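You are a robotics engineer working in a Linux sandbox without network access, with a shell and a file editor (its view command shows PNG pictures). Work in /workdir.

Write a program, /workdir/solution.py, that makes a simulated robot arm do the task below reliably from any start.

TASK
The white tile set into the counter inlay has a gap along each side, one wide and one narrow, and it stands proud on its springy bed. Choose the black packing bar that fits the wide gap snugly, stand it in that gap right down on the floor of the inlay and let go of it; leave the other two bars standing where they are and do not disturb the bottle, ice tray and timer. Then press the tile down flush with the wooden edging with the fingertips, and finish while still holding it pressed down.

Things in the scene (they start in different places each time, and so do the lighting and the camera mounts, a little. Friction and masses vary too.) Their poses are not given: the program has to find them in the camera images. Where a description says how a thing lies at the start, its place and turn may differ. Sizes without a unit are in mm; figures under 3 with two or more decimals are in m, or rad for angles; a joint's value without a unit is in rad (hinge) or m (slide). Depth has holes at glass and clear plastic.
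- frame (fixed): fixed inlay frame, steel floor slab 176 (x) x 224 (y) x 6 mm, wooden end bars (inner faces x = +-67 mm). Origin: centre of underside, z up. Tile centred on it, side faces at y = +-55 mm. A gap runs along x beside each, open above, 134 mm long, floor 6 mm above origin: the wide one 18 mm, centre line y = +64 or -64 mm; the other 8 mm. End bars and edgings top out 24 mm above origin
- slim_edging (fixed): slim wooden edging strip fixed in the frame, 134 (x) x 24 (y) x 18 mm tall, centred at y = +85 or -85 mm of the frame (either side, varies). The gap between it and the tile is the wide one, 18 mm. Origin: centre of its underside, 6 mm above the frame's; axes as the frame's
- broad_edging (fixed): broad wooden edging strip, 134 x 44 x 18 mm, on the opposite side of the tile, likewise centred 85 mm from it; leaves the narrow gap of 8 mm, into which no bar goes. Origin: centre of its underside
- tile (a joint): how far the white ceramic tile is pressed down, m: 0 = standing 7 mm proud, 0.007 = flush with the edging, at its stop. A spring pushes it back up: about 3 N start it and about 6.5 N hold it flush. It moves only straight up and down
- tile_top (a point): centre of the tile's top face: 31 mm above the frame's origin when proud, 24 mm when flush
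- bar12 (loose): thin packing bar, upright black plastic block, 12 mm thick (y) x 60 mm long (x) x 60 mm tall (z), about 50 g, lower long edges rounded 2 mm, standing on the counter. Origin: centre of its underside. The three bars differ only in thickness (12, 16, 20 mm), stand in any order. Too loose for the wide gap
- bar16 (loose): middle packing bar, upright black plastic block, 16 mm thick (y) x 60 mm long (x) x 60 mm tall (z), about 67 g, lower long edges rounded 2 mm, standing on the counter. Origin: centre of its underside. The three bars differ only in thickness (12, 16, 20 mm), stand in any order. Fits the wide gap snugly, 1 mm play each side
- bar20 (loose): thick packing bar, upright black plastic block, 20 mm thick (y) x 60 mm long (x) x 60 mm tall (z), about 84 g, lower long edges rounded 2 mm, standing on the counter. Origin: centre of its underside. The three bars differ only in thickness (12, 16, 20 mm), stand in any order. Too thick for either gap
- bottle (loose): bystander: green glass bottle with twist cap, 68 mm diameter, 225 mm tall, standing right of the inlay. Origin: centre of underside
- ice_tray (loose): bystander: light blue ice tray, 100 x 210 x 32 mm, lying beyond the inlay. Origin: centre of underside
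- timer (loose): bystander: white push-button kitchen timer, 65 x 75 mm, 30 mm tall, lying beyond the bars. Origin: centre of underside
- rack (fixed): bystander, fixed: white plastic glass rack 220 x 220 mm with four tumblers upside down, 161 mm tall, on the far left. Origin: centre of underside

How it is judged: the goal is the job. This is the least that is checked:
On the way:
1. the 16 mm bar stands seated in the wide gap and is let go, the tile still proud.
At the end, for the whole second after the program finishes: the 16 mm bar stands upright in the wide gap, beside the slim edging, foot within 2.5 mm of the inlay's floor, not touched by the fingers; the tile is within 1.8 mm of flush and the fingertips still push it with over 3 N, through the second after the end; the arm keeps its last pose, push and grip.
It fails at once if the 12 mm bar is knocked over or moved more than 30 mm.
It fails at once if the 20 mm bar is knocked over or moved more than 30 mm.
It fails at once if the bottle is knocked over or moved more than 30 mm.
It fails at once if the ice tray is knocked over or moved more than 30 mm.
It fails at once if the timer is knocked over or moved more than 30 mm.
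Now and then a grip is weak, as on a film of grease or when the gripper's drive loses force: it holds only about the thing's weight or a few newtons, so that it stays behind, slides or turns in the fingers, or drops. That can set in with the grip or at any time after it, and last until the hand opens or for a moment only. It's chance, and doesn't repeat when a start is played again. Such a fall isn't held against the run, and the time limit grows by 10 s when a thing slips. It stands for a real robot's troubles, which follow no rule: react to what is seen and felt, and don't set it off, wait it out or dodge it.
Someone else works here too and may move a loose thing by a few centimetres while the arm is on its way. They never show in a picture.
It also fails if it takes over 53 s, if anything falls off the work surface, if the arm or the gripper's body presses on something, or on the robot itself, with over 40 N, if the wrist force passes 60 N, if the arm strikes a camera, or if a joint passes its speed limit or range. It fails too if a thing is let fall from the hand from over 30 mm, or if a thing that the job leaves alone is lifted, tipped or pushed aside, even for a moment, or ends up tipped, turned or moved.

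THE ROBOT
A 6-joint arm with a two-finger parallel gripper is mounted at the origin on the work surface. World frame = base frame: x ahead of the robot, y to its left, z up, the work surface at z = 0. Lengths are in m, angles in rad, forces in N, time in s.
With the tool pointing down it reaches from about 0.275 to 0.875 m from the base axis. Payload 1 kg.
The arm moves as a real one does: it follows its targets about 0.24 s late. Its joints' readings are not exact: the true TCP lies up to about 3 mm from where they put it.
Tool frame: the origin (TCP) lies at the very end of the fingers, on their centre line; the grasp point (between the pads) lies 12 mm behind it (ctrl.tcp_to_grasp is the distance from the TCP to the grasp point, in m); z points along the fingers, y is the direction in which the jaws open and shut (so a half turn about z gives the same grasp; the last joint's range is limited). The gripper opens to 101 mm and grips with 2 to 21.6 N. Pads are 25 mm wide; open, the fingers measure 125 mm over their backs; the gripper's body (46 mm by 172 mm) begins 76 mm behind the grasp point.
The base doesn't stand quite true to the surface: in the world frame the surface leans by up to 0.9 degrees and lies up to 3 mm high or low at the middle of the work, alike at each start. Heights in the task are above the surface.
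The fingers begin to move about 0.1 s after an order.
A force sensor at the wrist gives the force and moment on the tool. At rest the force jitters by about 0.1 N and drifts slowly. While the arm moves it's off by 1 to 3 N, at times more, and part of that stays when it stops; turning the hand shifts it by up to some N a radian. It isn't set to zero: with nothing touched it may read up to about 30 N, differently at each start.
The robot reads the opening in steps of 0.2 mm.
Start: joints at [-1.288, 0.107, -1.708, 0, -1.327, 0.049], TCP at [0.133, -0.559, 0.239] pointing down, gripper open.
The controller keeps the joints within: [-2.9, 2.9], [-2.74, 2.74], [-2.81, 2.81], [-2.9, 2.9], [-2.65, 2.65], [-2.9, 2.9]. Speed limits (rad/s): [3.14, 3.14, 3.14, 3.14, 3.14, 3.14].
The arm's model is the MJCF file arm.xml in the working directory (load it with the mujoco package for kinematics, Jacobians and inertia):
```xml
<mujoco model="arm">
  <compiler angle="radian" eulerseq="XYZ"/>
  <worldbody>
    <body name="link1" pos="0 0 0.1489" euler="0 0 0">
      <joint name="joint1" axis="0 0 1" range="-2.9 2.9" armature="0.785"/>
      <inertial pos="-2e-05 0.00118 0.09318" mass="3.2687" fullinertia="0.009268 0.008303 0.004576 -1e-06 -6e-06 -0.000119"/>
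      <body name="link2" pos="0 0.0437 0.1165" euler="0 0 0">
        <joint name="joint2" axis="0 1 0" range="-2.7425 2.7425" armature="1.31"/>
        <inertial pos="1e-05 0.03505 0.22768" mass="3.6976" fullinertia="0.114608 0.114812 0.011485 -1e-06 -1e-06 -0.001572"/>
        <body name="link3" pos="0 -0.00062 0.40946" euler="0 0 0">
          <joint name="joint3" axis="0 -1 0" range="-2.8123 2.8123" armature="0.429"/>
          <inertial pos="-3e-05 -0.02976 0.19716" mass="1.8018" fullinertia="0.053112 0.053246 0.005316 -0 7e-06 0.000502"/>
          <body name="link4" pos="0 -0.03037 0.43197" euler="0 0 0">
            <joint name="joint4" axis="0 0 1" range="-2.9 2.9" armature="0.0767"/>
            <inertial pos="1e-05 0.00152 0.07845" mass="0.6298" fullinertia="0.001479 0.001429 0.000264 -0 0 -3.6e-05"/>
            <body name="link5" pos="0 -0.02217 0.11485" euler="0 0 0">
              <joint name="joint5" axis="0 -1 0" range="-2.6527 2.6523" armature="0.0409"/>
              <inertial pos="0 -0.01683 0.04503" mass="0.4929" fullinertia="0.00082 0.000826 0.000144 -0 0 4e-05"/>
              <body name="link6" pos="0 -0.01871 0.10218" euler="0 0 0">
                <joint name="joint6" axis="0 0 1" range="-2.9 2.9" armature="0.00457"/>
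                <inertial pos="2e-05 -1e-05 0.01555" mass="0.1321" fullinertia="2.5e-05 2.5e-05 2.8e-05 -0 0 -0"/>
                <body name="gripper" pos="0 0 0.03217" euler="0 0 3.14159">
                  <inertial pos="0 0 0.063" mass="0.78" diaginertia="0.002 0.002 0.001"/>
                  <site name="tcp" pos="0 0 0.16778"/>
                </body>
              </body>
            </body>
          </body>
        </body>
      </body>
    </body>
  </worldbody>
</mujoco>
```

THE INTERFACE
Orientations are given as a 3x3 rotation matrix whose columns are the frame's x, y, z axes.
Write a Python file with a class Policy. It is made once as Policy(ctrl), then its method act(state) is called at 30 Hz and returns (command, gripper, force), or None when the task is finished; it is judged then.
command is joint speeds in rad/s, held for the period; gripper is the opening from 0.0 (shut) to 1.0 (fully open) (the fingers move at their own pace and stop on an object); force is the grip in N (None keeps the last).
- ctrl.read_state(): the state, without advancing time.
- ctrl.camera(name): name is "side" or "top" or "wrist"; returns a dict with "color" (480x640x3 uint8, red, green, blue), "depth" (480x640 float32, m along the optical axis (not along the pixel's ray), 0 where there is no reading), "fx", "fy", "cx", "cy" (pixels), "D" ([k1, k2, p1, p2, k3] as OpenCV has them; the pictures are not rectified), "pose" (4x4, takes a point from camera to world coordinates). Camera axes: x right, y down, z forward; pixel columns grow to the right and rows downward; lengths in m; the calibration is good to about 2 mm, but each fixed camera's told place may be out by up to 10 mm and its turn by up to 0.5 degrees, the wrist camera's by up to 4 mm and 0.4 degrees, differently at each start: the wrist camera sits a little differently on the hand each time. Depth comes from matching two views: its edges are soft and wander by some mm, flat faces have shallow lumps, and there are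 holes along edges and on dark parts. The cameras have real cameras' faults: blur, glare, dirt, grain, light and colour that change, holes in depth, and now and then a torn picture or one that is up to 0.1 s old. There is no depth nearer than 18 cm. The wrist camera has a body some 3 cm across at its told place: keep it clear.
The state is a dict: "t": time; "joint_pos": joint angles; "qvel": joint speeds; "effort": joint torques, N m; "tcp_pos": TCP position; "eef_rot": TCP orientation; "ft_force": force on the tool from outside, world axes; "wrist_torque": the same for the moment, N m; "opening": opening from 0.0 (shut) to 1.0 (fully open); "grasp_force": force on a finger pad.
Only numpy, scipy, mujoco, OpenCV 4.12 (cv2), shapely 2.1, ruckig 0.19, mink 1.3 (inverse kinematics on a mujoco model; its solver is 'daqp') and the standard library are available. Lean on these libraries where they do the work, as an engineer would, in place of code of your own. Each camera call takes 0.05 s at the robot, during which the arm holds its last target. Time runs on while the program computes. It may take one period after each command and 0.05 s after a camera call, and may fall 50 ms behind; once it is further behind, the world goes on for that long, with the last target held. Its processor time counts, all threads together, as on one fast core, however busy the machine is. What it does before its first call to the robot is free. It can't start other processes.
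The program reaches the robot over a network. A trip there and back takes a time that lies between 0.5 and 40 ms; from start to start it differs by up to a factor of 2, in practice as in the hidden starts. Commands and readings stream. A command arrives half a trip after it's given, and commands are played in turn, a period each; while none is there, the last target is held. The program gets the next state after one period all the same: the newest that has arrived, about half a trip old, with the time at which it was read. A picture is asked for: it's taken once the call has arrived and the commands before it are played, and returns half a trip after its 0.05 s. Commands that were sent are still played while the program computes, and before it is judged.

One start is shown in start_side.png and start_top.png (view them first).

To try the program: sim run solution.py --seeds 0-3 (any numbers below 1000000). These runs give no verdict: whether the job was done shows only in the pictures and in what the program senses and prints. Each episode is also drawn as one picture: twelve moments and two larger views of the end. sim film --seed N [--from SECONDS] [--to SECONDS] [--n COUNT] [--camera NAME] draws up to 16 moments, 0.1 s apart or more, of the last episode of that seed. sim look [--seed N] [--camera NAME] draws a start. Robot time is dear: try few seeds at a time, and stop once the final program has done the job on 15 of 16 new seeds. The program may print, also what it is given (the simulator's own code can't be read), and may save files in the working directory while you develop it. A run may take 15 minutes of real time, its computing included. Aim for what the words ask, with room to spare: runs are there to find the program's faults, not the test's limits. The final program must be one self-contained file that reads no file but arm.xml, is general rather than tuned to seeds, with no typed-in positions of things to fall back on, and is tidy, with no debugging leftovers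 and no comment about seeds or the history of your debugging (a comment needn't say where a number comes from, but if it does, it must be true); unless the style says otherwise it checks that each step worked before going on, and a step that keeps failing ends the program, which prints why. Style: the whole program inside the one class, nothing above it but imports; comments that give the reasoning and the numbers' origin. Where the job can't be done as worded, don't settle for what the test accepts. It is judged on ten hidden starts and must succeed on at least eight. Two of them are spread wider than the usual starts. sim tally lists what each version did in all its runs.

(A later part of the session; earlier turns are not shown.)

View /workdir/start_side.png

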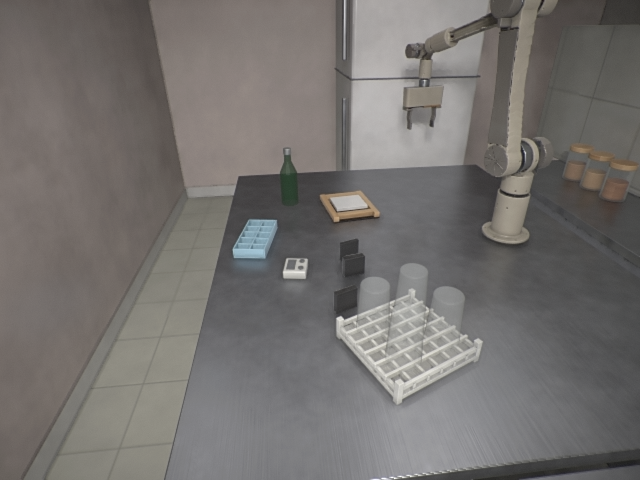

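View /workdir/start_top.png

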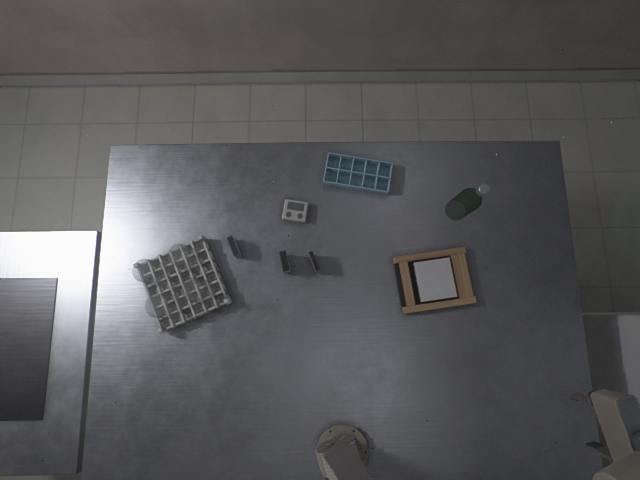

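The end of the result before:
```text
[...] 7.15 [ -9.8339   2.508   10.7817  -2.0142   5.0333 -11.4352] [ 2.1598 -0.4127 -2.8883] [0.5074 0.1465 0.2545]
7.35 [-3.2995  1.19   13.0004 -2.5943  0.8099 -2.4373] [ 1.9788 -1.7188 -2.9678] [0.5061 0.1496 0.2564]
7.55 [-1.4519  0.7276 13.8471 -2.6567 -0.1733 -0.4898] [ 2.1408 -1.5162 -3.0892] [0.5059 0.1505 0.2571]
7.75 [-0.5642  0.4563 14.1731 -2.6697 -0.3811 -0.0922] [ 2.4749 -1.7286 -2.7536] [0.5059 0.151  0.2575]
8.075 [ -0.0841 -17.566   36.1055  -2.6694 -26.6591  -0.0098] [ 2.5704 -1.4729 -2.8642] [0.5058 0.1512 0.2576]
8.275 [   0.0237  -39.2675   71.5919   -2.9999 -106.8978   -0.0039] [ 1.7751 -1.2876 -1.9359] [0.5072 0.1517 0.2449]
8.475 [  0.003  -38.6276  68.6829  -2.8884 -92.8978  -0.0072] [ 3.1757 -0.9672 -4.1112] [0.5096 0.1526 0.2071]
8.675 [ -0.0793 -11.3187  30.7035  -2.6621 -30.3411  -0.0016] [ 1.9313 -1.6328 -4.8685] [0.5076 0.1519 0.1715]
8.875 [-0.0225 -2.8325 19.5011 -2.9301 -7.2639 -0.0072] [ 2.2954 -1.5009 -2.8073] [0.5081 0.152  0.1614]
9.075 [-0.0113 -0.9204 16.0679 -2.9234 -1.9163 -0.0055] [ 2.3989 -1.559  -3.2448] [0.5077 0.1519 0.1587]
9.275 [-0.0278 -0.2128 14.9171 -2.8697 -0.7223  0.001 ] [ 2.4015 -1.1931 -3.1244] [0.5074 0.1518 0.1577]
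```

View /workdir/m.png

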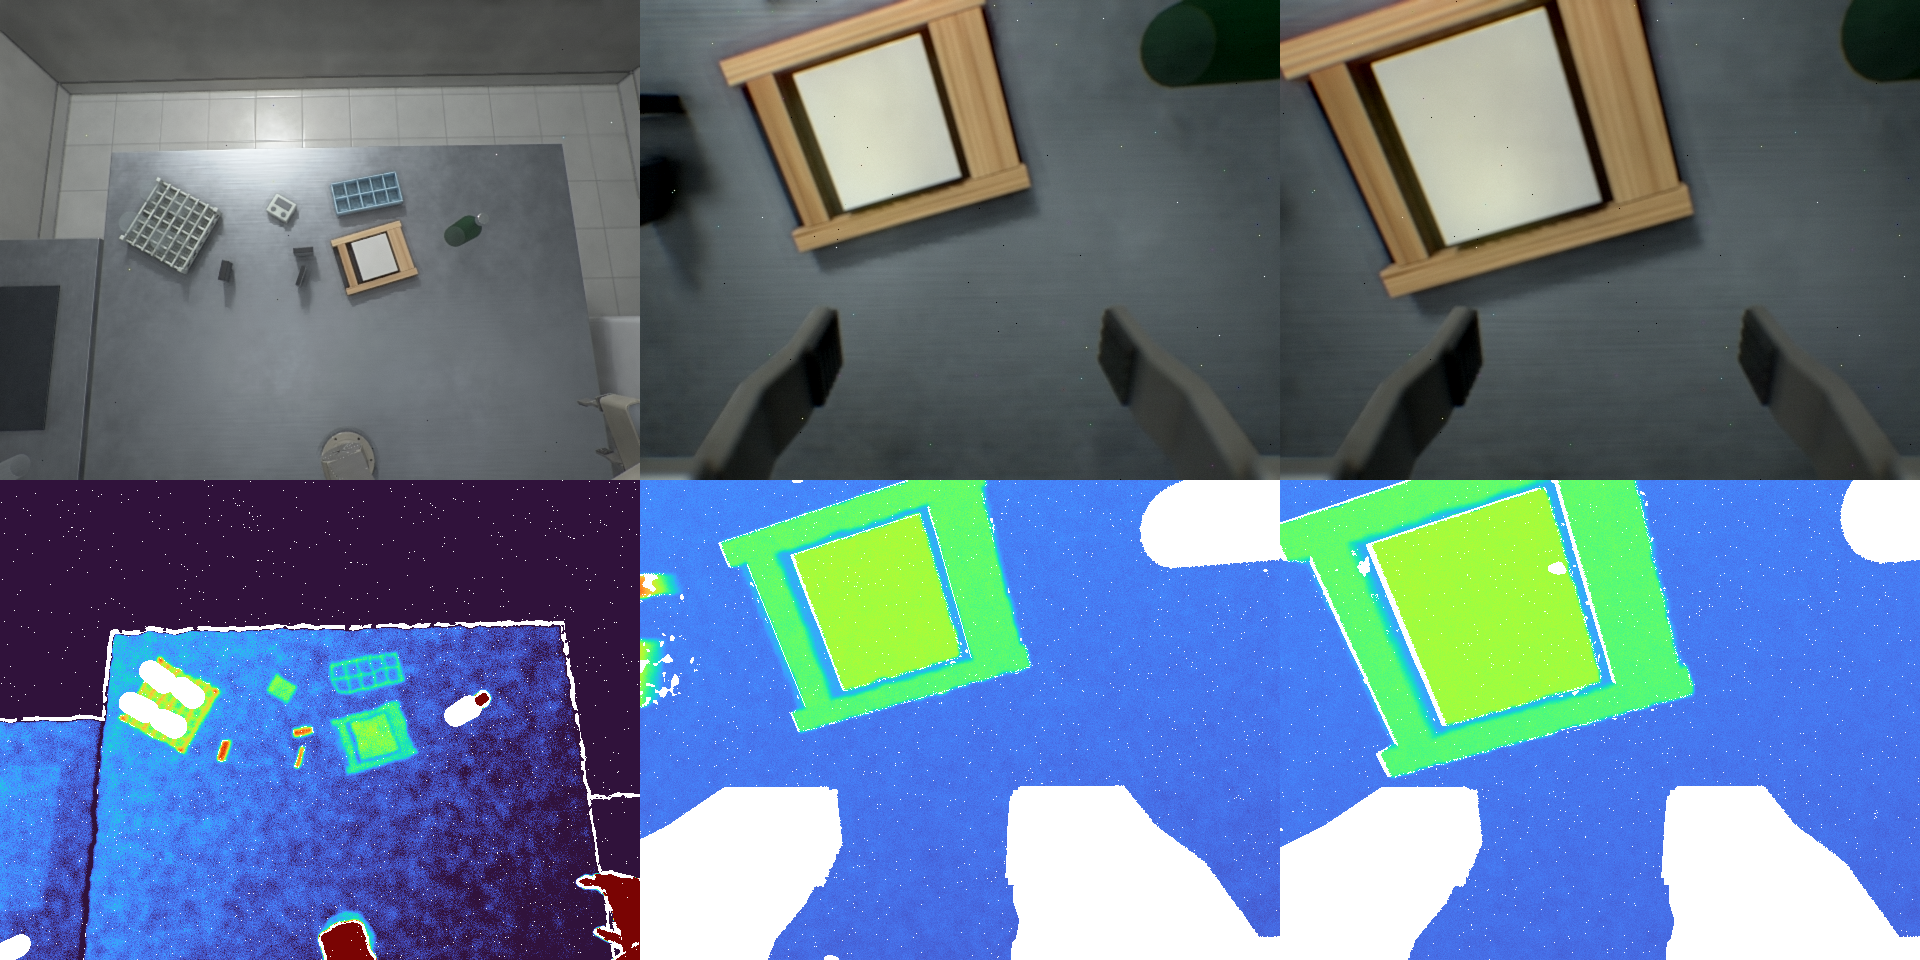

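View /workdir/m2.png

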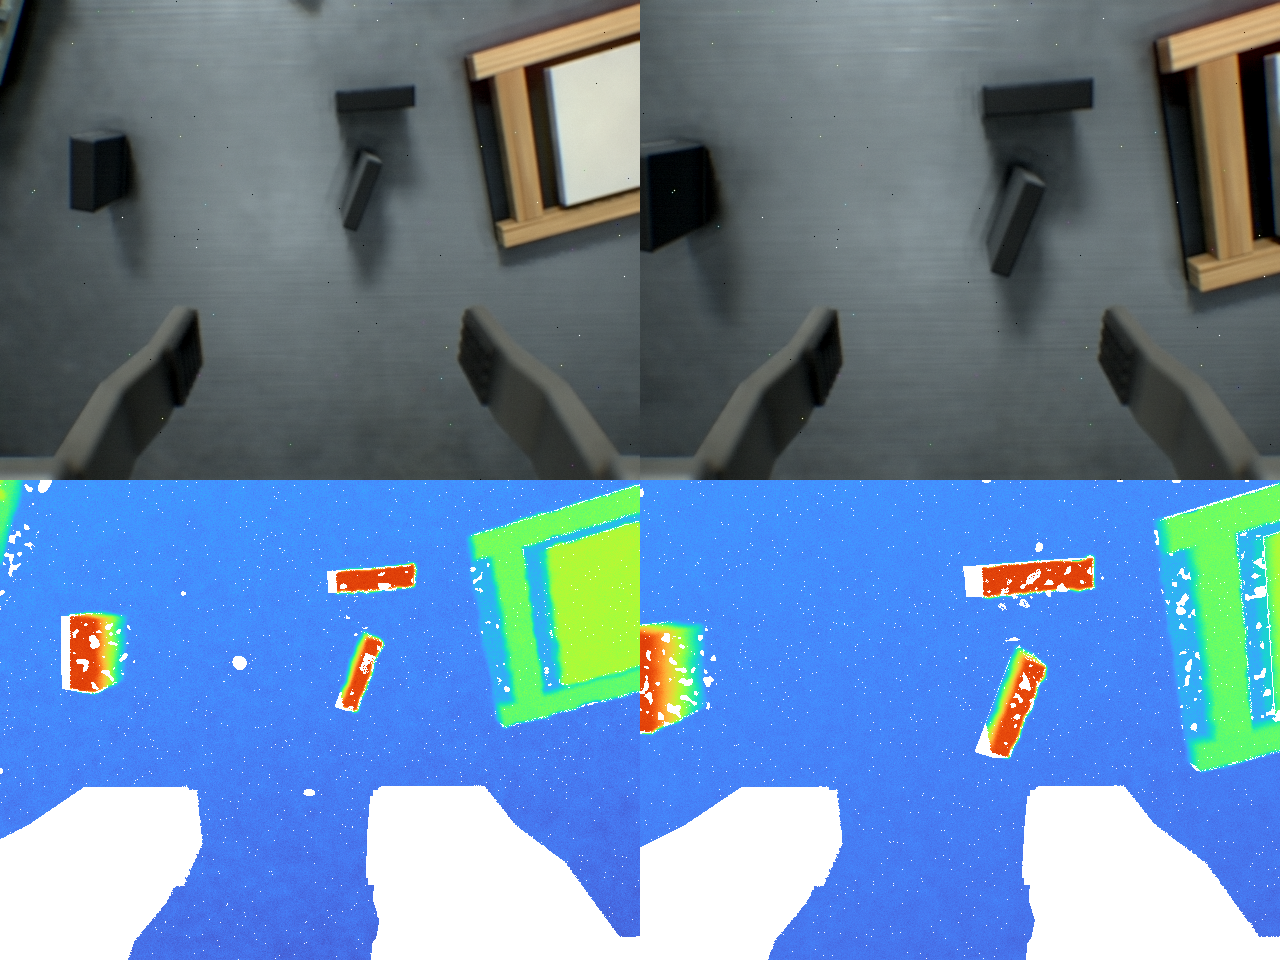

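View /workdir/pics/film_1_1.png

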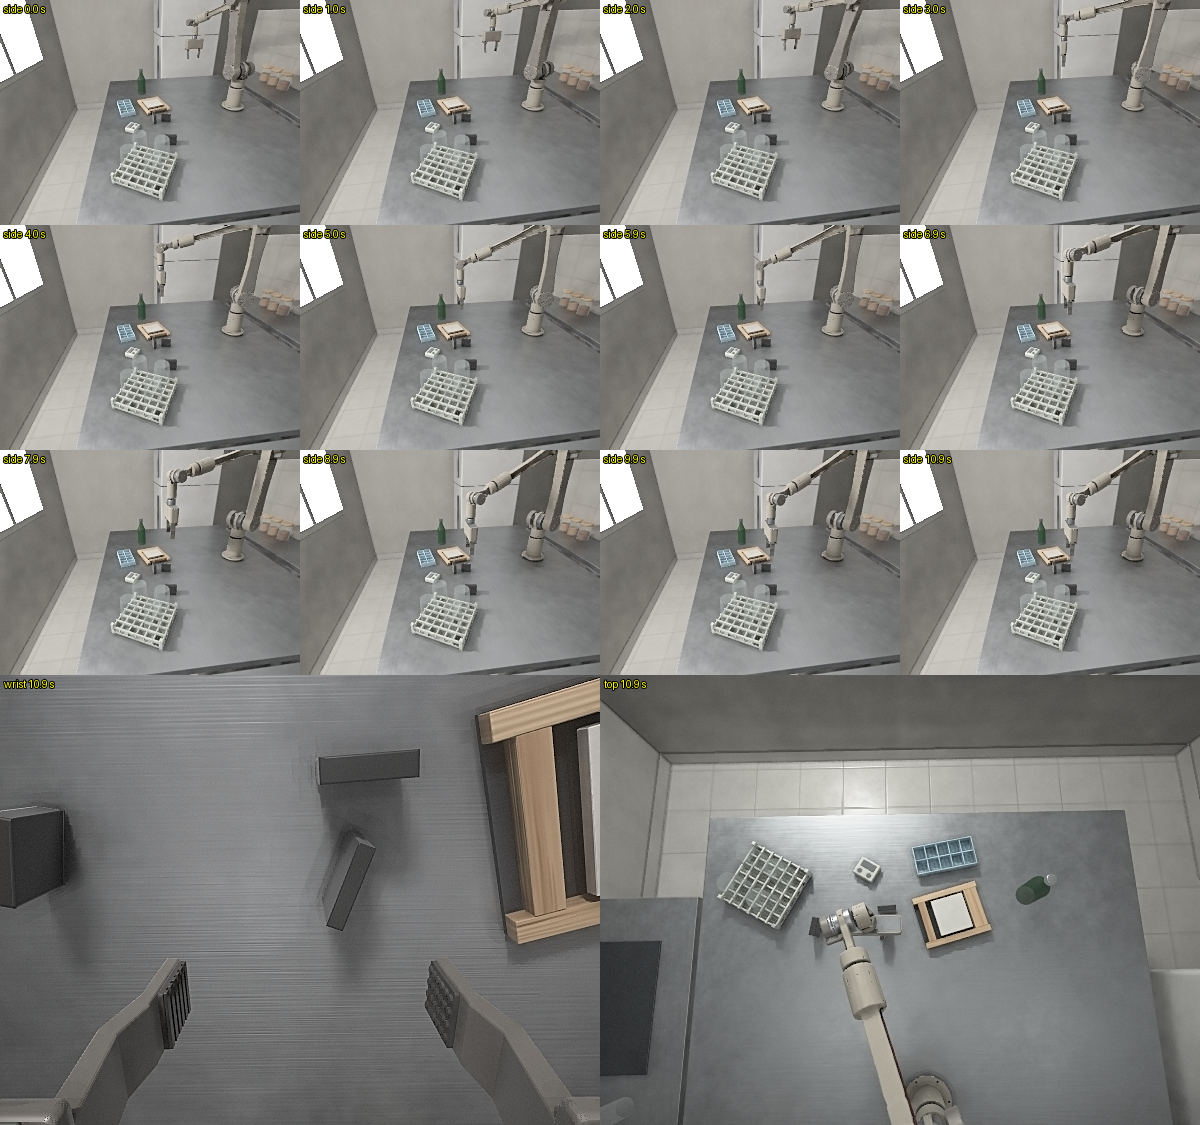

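```bash
cd /workdir; rm pics/look*; for s in $(seq 10 39); do sim look --seed $s --camera top; done >log; python -c "
import cv2,numpy as np
F=[l.split()[1] for l in open('log')]
I=[cv2.imread(f)[140:350,110:520].copy() for f in F]
for i,m in enumerate(I): cv2.putText(m,str(i+10),(5,200),0,.6,(0,0,255),2)
cv2.imwrite('m.png',np.vstack([np.hstack(I[i:i+5]) for i in range(0,30,5)]))"; sim tally
```

View /workdir/m.png

```text
version 1, probe.py: 1 runs, on seeds 1; peak wrist force 1 N, highest fall 0 mm, largest shift of a thing to be left alone 0 mm
The program as it stands hasn't run.
```

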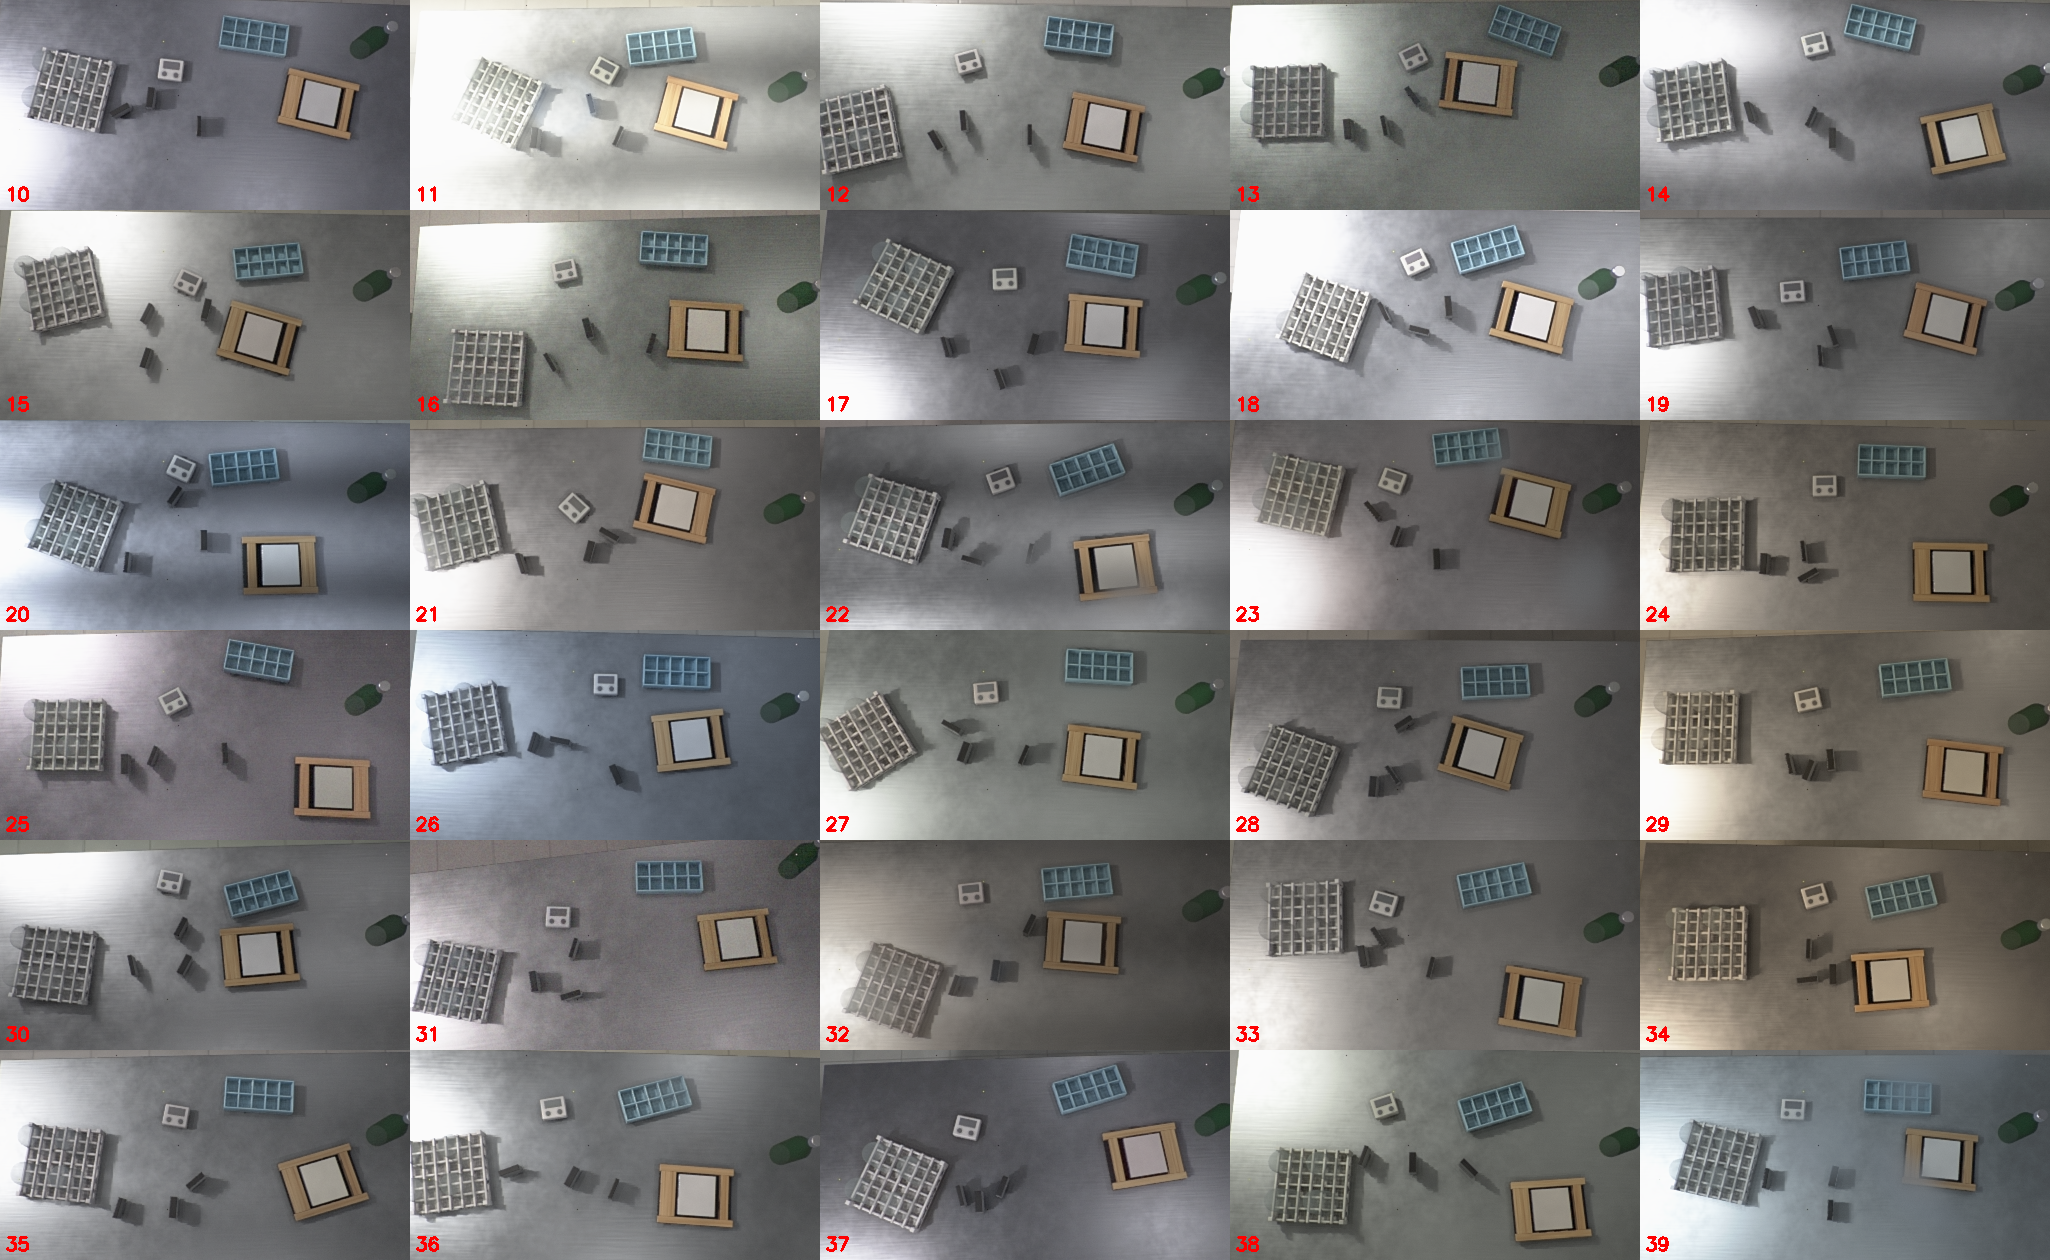

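```bash
cd /workdir; cat > probe2.py <<'E'
import numpy as np, mujoco, pickle, time, cv2
from ruckig import Ruckig, InputParameter, Trajectory
E
sed -n '3,/def run/p' probe.py >> probe2.py; cat >> probe2.py <<'E'
        s.q=np.array(s.st['joint_pos']); print(s.q)
        T=[s.snap('top') for i in range(3)]; c=T[0]; s.snap('side')
        K=np.array([[c['fx'],0,c['cx']],[0,c['fy'],c['cy']],[0,0,1]])
        u,v=np.meshgrid(np.arange(640.),np.arange(480.))
        n=cv2.undistortPoints(np.stack([u,v],-1).reshape(-1,1,2),K,c['D']).reshape(480,640,2)
        D=np.array([t['depth'] for t in T]); D=D.sum(0)/np.maximum((D>0).sum(0),1)
        W=(np.dstack([n,np.ones((480,640))])*D[...,None])@c['pose'][:3,:3].T+c['pose'][:3,3]
        ok=(D>0)&(W[...,0]>.25)&(W[...,0]<.9)&(abs(W[...,1])<.6)&(abs(W[...,2])<.1)
        P=W[ok][::7];k=np.ones(len(P),bool);A=np.c_[P[:,:2],np.ones(len(P))]
        for t in (.02,.01,.006,.006): a=np.linalg.lstsq(A[k],P[k,2])[0]; k=abs(A@a-P[:,2])<t
        H=W[...,2]-W[...,:2]@a[:2]-a[2]
        N,L=cv2.connectedComponents((ok&(H>.04)).astype('u1')); bars=[]
        for i in range(1,N):
            m=L==i
            if 20<m.sum()<250 and W[m][:,1].mean()>-.15: bars.append((c['color'][m].mean(),W[m].mean(0),m.sum()))
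        bars=[b[1] for b in sorted(bars,key=lambda b:b[1][1])[:3]]
        col=c['color'].astype(float); wood=ok&(H>.012)&(H<.04)&(col[...,0]>1.25*col[...,2])
        F=np.median(W[wood],0); print(F,bars)
        yield np.zeros(6)
        yield from s.go([.3,-.35,.28],0); yield from s.go([F[0],F[1],.2],1.5)
        print(s.st['joint_pos']-s.q); s.q=np.array(s.st['joint_pos'])
        yy=np.arctan2(F[1],F[0]); 
        for y in (2.2,-.4):
            yield from s.go([F[0],F[1],.16],y); s.snap('wrist'); s.snap('wrist'); yield np.zeros(6)
        B=np.mean(bars,0)
        yield from s.go([B[0]-.04,B[1],.22],0); s.snap('wrist'); s.snap('wrist'); yield np.zeros(6)
        for b in bars:
            yield from s.go([b[0]-.05,b[1],.175],0); s.snap('wrist'); s.snap('wrist');s.snap('wrist'); yield np.zeros(6)
        pickle.dump((s.pics,s.log),open('d/q%d.pkl'%(time.time()*10%1e7),'wb'))
E
sed -n '/def act/,$p' probe.py >> probe2.py; for s in 37 39 22 11; do sim run probe2.py --seeds $s; mv d/q*.pkl d/s$s.pkl; done
```

```text
seed 37: ran (18.65 s, 0.06 s of it while the program computed)
  peaks (forces smoothed over 0.04 s; joint_speed as a share of its limit): {'wrist_N': 1.73, 'joint_speed': 0.48}
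  printed:
    [-1.2879369   0.10649489 -1.72191347  0.00267422 -1.32677054  0.04900394]
    [ 0.61416544 -0.27596932  0.01522046] [array([0.53265928, 0.16828444, 0.04786765]), array([0.48971425, 0.23918353, 0.04994749]), array([0.5047178 , 0.28886362, 0.04720543])]
    [-4.42420128e-04 -4.39252880e-05  1.41335767e-02 -2.71842481e-03
     -4.95774872e-04  8.24259713e-05]
seed 37 drawn, picture: /workdir/pics/film_2_37.png
1 run
seed 39: ran (19.09 s, 0.07 s of it while the program computed)
  peaks (forces smoothed over 0.04 s; joint_speed as a share of its limit): {'wrist_N': 1.69, 'joint_speed': 0.48}
  printed:
    [-1.28793844  0.10649463 -1.72191149  0.00267296 -1.32677068  0.04900546]
    [ 0.63600692 -0.26756978  0.0219282 ] [array([0.5387042 , 0.10808251, 0.04948448]), array([0.44107161, 0.11940644, 0.04852714]), array([0.53585313, 0.30610254, 0.0480642 ])]
    [-5.11997601e-04 -1.05109013e-04  1.41096717e-02 -2.74363034e-03
     -5.03283682e-04  9.52757060e-05]
seed 39 drawn, picture: /workdir/pics/film_3_39.png
1 run
seed 22: ran (18.95 s, 0.06 s of it while the program computed)
  peaks (forces smoothed over 0.04 s; joint_speed as a share of its limit): {'wrist_N': 1.42, 'joint_speed': 0.48}
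  printed:
    [-1.28793719  0.10649807 -1.72191195  0.00267186 -1.32677186  0.04900482]
    [ 0.50240143 -0.16356859  0.02153969] [array([0.51510085, 0.07763535, 0.04968844]), array([0.49935184, 0.2464266 , 0.05466836]), array([0.56468548, 0.31735442, 0.0567229 ])]
    [-5.00202552e-04  9.52739647e-05  1.42864256e-02 -2.69787334e-03
     -4.92593567e-04  1.00202486e-04]
seed 22 drawn, picture: /workdir/pics/film_4_22.png
1 run
seed 11: ran (18.94 s, 0.07 s of it while the program computed)
  peaks (forces smoothed over 0.04 s; joint_speed as a share of its limit): {'wrist_N': 1.46, 'joint_speed': 0.48}
  printed:
    [-1.28793628  0.10649613 -1.7219148   0.00266843 -1.3267697   0.04900797]
    [ 0.58860815 -0.12721883  0.01438766] [array([0.51076889, 0.08730775, 0.04169383]), array([0.60475093, 0.16831915, 0.04343826]), array([0.50112197, 0.33616914, 0.0466398 ])]
    [-5.44169404e-04  1.37939255e-05  1.41921187e-02 -2.79061570e-03
     -5.02306923e-04  7.75675341e-05]
seed 11 drawn, picture: /workdir/pics/film_5_11.png
1 run
```

```bash
cd /workdir; cat > lib.py <<'E'
import pickle,sys,numpy as np,cv2
np.set_printoptions(precision=4,suppress=True,linewidth=160)
def world(c):
    K=np.array([[c['fx'],0,c['cx']],[0,c['fy'],c['cy']],[0,0,1]])
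    u,v=np.meshgrid(np.arange(640.),np.arange(480.))
    n=cv2.undistortPoints(np.stack([u,v],-1).reshape(-1,1,2),K,c['D']).reshape(480,640,2)
    P=np.dstack([n,np.ones((480,640))])*c['depth'][...,None]
    return P@c['pose'][:3,:3].T+c['pose'][:3,3]
def hm(c):
    W=world(c); h=cv2.applyColorMap(np.clip((W[...,2]+.015)/.09*255,0,255).astype('u1'),cv2.COLORMAP_TURBO); h[c['depth']==0]=255
    return h
E
python -c "
from lib import *
R=[];Q=[]
for s in (37,39,22,11):
    p,l=pickle.load(open(f'd/s{s}.pkl','rb'))
    R.append(np.hstack([hm(p[0]),p[4]['color'][...,::-1],p[6]['color'][...,::-1],hm(p[8])]))
    Q.append(np.hstack([x[60:340,170:470] for i in (10,13,16) for x in (p[i]['color'][...,::-1],hm(p[i]))]))
cv2.imwrite('m.png',cv2.resize(np.vstack(R),None,fx=.8,fy=.8,interpolation=cv2.INTER_AREA));cv2.imwrite('m2.png',np.vstack(Q))"
```

View /workdir/m.png

View /workdir/m2.png

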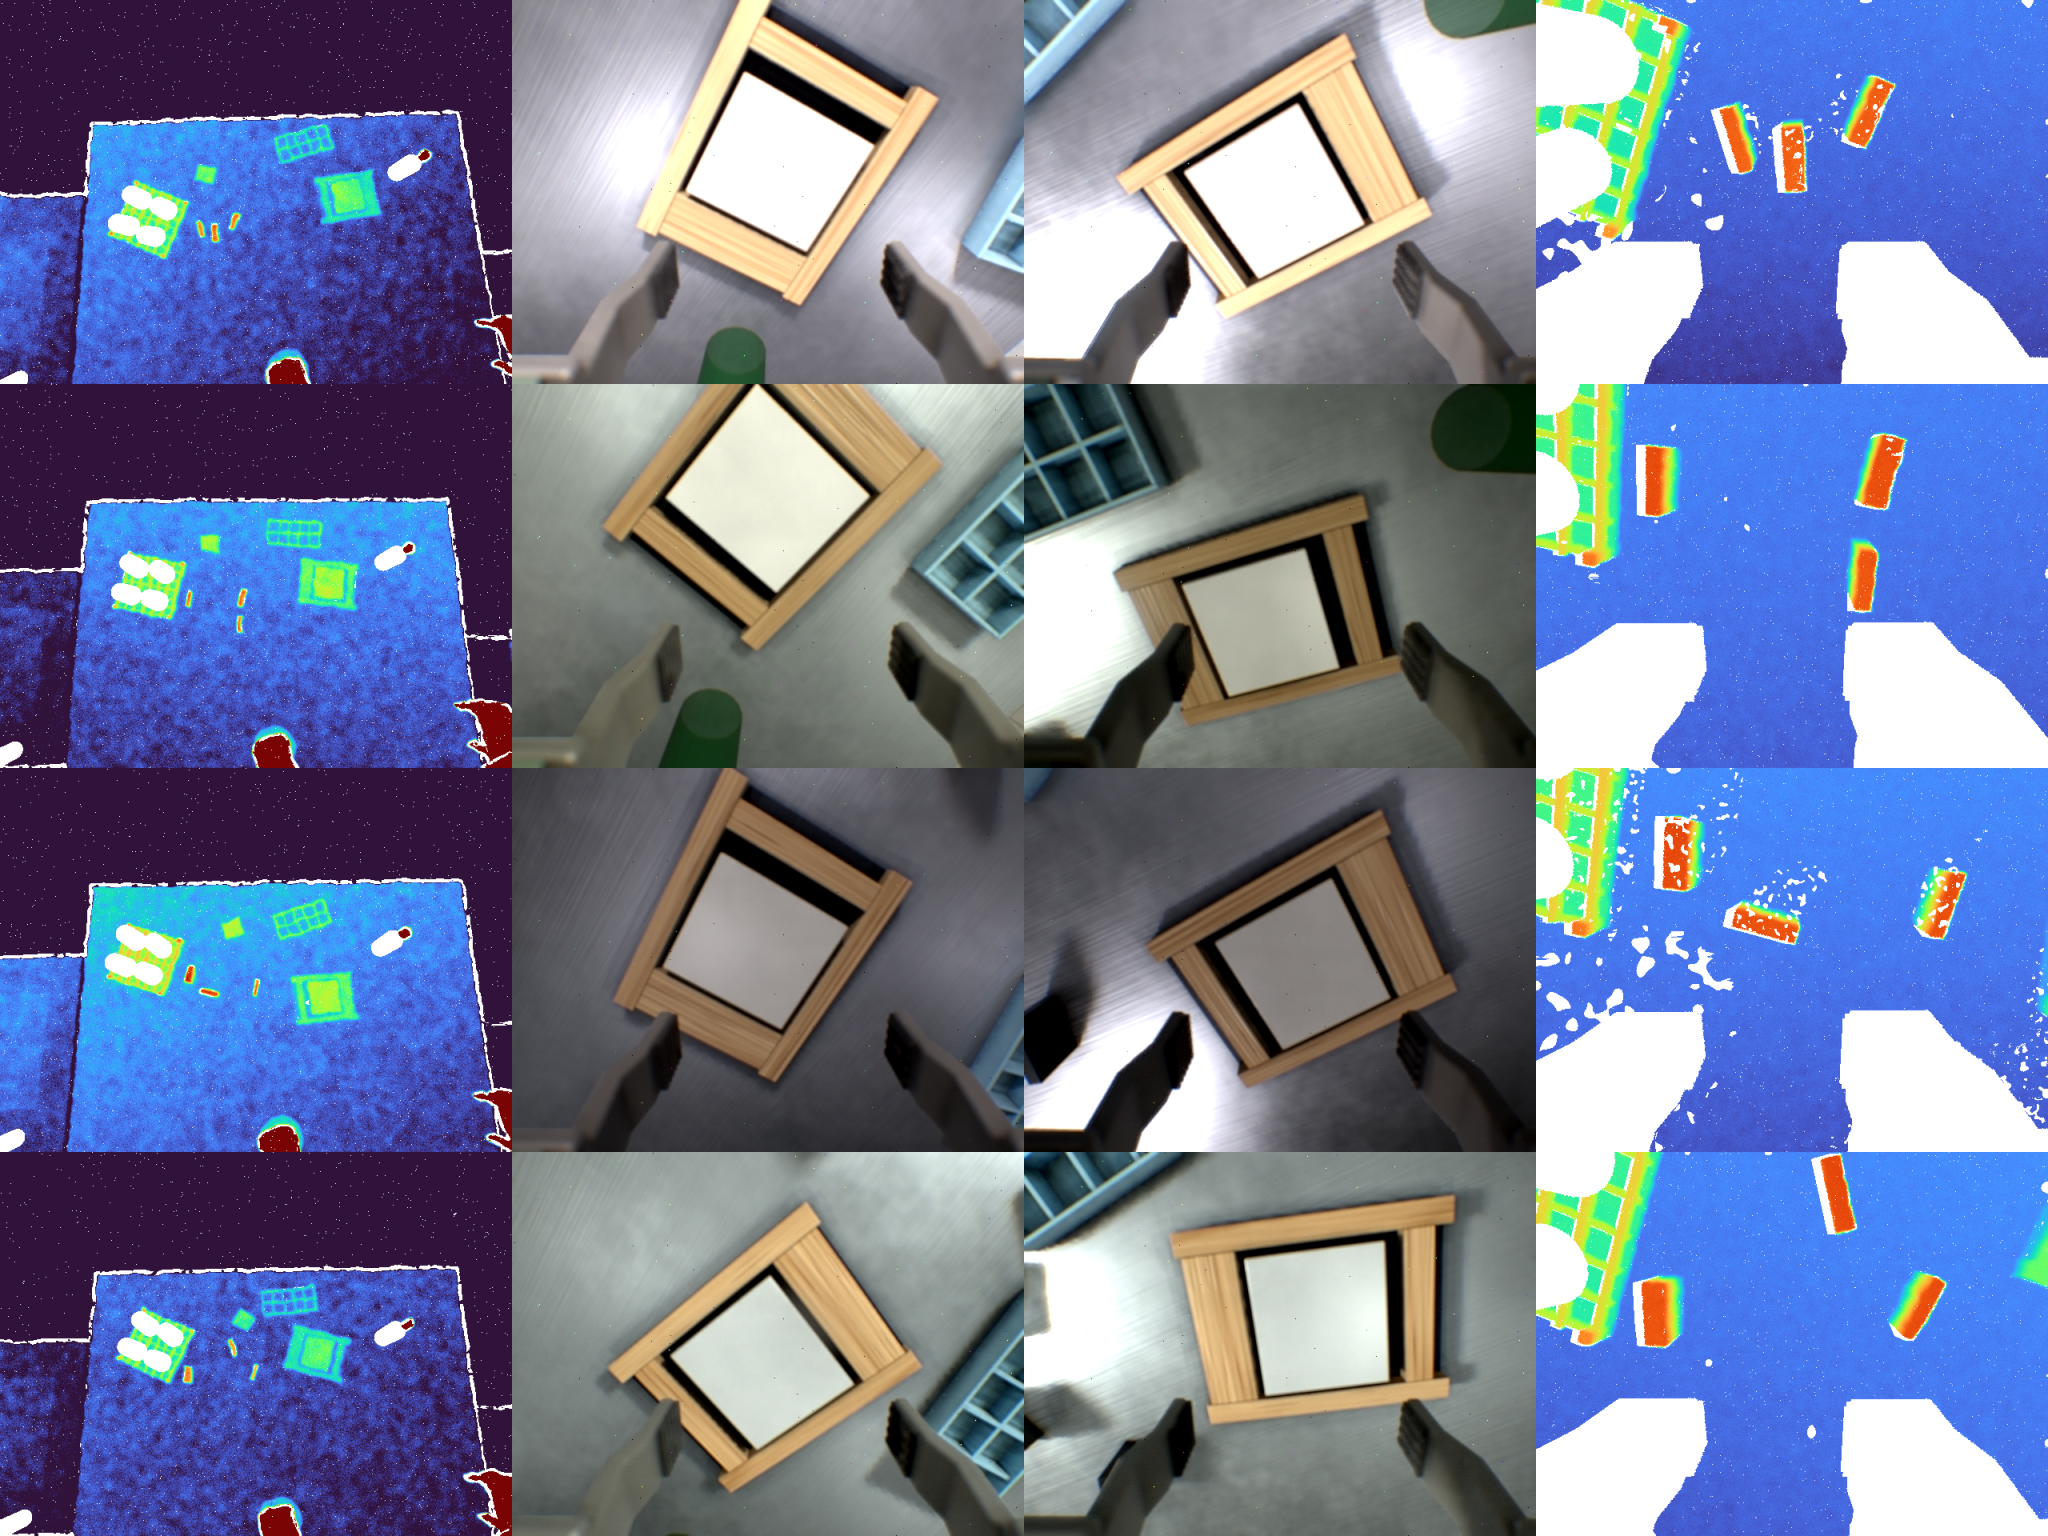

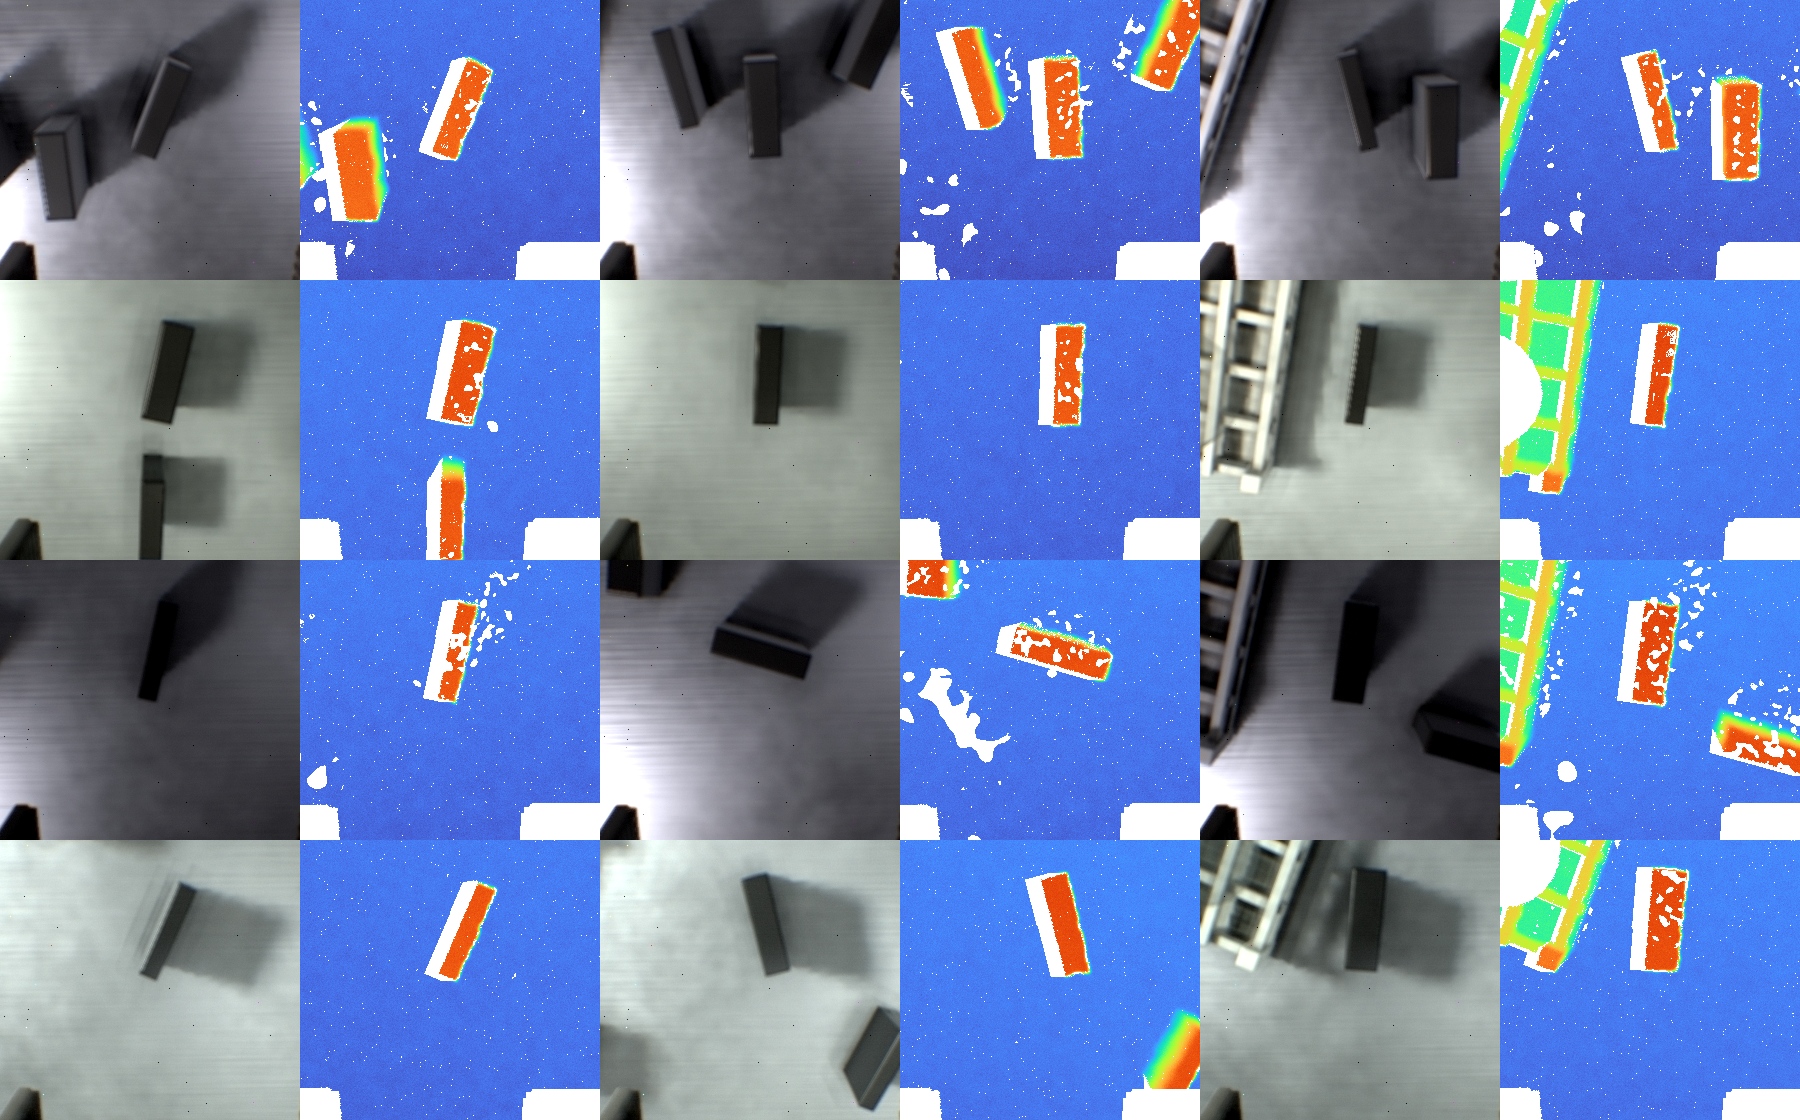

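```bash
cd /workdir; cat > t1.py <<'E'
from lib import *
def merged(cs):
    D=np.array([t['depth'] for t in cs]); c=dict(cs[-1]); c['depth']=D.sum(0)/np.maximum((D>0).sum(0),1); return c
def plane(W,ok):
    P=W[ok&(abs(W[...,2])<.02)][::11];k=np.ones(len(P),bool);A=np.c_[P[:,:2],np.ones(len(P))]
    for t in (.008,.004,.002,.002,.002): a=np.linalg.lstsq(A[k],P[k,2])[0]; k=abs(A@a-P[:,2])<t
    return a
def bars(c,th):
    W=world(c);ok=c['depth']>0;a=plane(W,ok);H=W[...,2]-W[...,:2]@a[:2]-a[2]
    m=(ok&(H>th)&(H<.07)).astype('u1');m2=cv2.morphologyEx(m,cv2.MORPH_CLOSE,np.ones((7,7)))
    N,L=cv2.connectedComponents(m2);out=[]
    for i in range(1,N):
        k=(L==i)&(m>0)
        if k.sum()<300: continue
        h=np.median(H[k]);o=c['pose'][:3,3];oh=o[2]-o[:2]@a[:2]-a[2]
        P=(o+(W[k]-o)*((oh-h)/(oh-H[k]))[:,None])[:,:2]
        ctr,sz,an=cv2.minAreaRect((P*1000).astype('f4'));an=np.radians(an)+(np.pi/2 if sz[1]>sz[0] else 0);ctr=np.array(ctr)/1000
        if not 52<max(sz)<70: continue
        for it in range(2):
            u=np.array([np.cos(an),np.sin(an)]);v=np.array([-u[1],u[0]]);x=(P-ctr)@u;y=(P-ctr)@v
            xs=np.arange(-.024,.0241,.004);E=np.array([(y[k].min(),y[k].max()) for k in (abs(x-s)<.002 for s in xs)])
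            sl,off=np.polyfit(xs,E.mean(1),1);an+=sl;ctr=ctr+v*off
        out.append((ctr[1]*1000,ctr[0]*1000,np.degrees(an)%180,np.median(E[:,1]-E[:,0])*1000,max(sz),h*1000,(o[:2]-ctr)@v*1000))
    return np.array(sorted(out)),a
for s in (37,39,22,11):
    p,l=pickle.load(open(f'd/s{s}.pkl','rb'));print('seed',s)
    R=[]
    for cs in (p[8:10],p[10:13],p[13:16],p[16:19]):
        b,a=bars(merged(cs),.055);print(a);R+=list(b)
    print(np.round(np.array(sorted(map(tuple,R))),1))
    for cs in (p[4:6],p[6:8]): c=merged(cs);print(plane(world(c),c['depth']>0))
    T=np.eye(4);c=p[9];T[:3,:3]=c['st']['eef_rot'];T[:3,3]=c['st']['tcp_pos'];print((np.linalg.inv(T)@c['pose'])[:3,3],c['fx'])
E
python t1.py
```

```text
seed 37
[ 0.0177 -0.0014 -0.0121]
[ 0.0171 -0.0015 -0.0122]
[ 0.0179 -0.0012 -0.012 ]
[ 0.0179 -0.0011 -0.0118]
[[ 167.9  525.7  158.5   15.5   60.1   59.8  -20.2]
 [ 168.9  526.2  158.9   15.8   58.4   59.6  -73.3]
 [ 169.2  526.8  158.2   15.7   60.1   59.8  -68.5]
 [ 169.4  527.5  158.1   16.7   59.7   59.8 -119.7]
 [ 235.7  483.6    3.2   21.6   61.3   60.   -66.8]
 [ 236.8  484.3    3.3   18.6   60.5   60.1   -3.7]
 [ 237.2  483.5    3.7   19.6   60.1   60.     4.3]
 [ 237.6  484.9    4.2   20.1   60.1   59.9   52.1]
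 [ 288.2  501.2   14.1   14.    59.1   59.8 -127.4]
 [ 288.6  502.    14.7   12.9   60.    59.8  -63. ]
 [ 289.6  502.2   14.1   12.6   58.9   59.7  -49.4]
 [ 290.2  503.    13.8   11.    58.6   59.8   -5.1]]
[ 0.0105  0.0052 -0.0097]
[ 0.0124 -0.0029 -0.0131]
[ 0.0843 -0.0047 -0.148 ] 432.06
seed 39
[ 0.0102  0.0021 -0.0071]
[ 0.0095  0.0019 -0.0069]
[ 0.01    0.0021 -0.0073]
[ 0.0107  0.0025 -0.007 ]
[[ 104.3  542.2  167.8   19.2   59.4   60.   -15.2]
 [ 105.3  543.7  167.6   19.9   59.2   59.9  -76.9]
 [ 113.6  444.3  178.5   14.3   60.3   60.    -3. ]
 [ 114.3  444.8  177.6   15.2   59.6   59.8  -72.7]
 [ 114.8  443.2  178.5   15.    58.4   60.1  -10.5]
 [ 115.6  447.1  178.4   18.3   60.1   59.8 -198.8]
 [ 303.   535.4  171.8   15.6   59.3   59.9  182.5]
 [ 304.2  536.1  172.4   13.6   57.7   60.   118.6]
 [ 305.9  538.3  171.6   10.9   59.5   60.    -9.7]]
[ 0.0117 -0.0025 -0.0101]
[ 0.0074  0.0033 -0.0058]
[ 0.0843 -0.0047 -0.148 ] 432.06
seed 22
[ 0.0158  0.0002 -0.0093]
[ 0.0148 -0.0001 -0.0095]
[ 0.0161  0.0004 -0.0093]
[ 0.0163  0.0006 -0.0094]
[[  79.9  519.4  168.2   10.6   58.6   59.8   -9. ]
 [  80.8  522.2  167.6   13.4   59.3   59.7 -144.9]
 [  82.4  522.9  166.9   13.7   59.4   59.6 -167. ]
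 [ 243.   500.8   74.1   17.5   61.9   59.8  -90.5]
 [ 244.1  503.4   73.5   16.9   59.4   59.6  -71.7]
 [ 245.   505.2   73.8   16.8   61.5   59.8  -68.4]
 [ 245.8  503.5   74.1   16.1   58.8   59.8  -27.4]
 [ 319.7  566.4  172.3   20.3   59.2   59.8   99.7]
 [ 321.2  567.8  172.    18.6   58.7   59.9   -5.5]]
[ 0.0106  0.003  -0.0083]
[ 0.0121 -0.0007 -0.0096]
[ 0.0843 -0.0046 -0.148 ] 432.06
seed 11
[ 0.0117 -0.0048 -0.0063]
[ 0.0107 -0.0051 -0.0071]
[ 0.0112 -0.0049 -0.0064]
[ 0.0125 -0.0041 -0.0057]
[[  83.7  515.4  156.9   11.2   59.4   59.7  -19.7]
 [  84.   516.9  156.    13.3   58.9   59.4 -134.9]
 [ 165.   613.4   14.3   14.7   58.8   59.7    1.8]
 [ 165.7  613.7   15.2   15.2   58.7   59.5   43.1]
 [ 330.   511.8  172.    22.7   62.6   59.9  138.2]
 [ 330.1  511.7  175.3   21.8   60.3   59.8  121.6]
 [ 333.3  512.4  175.4   19.3   58.8   60.    -9.7]]
[ 0.0175  0.0024 -0.0122]
[ 0.0069 -0.0038 -0.0066]
[ 0.0843 -0.0047 -0.148 ] 432.06
```

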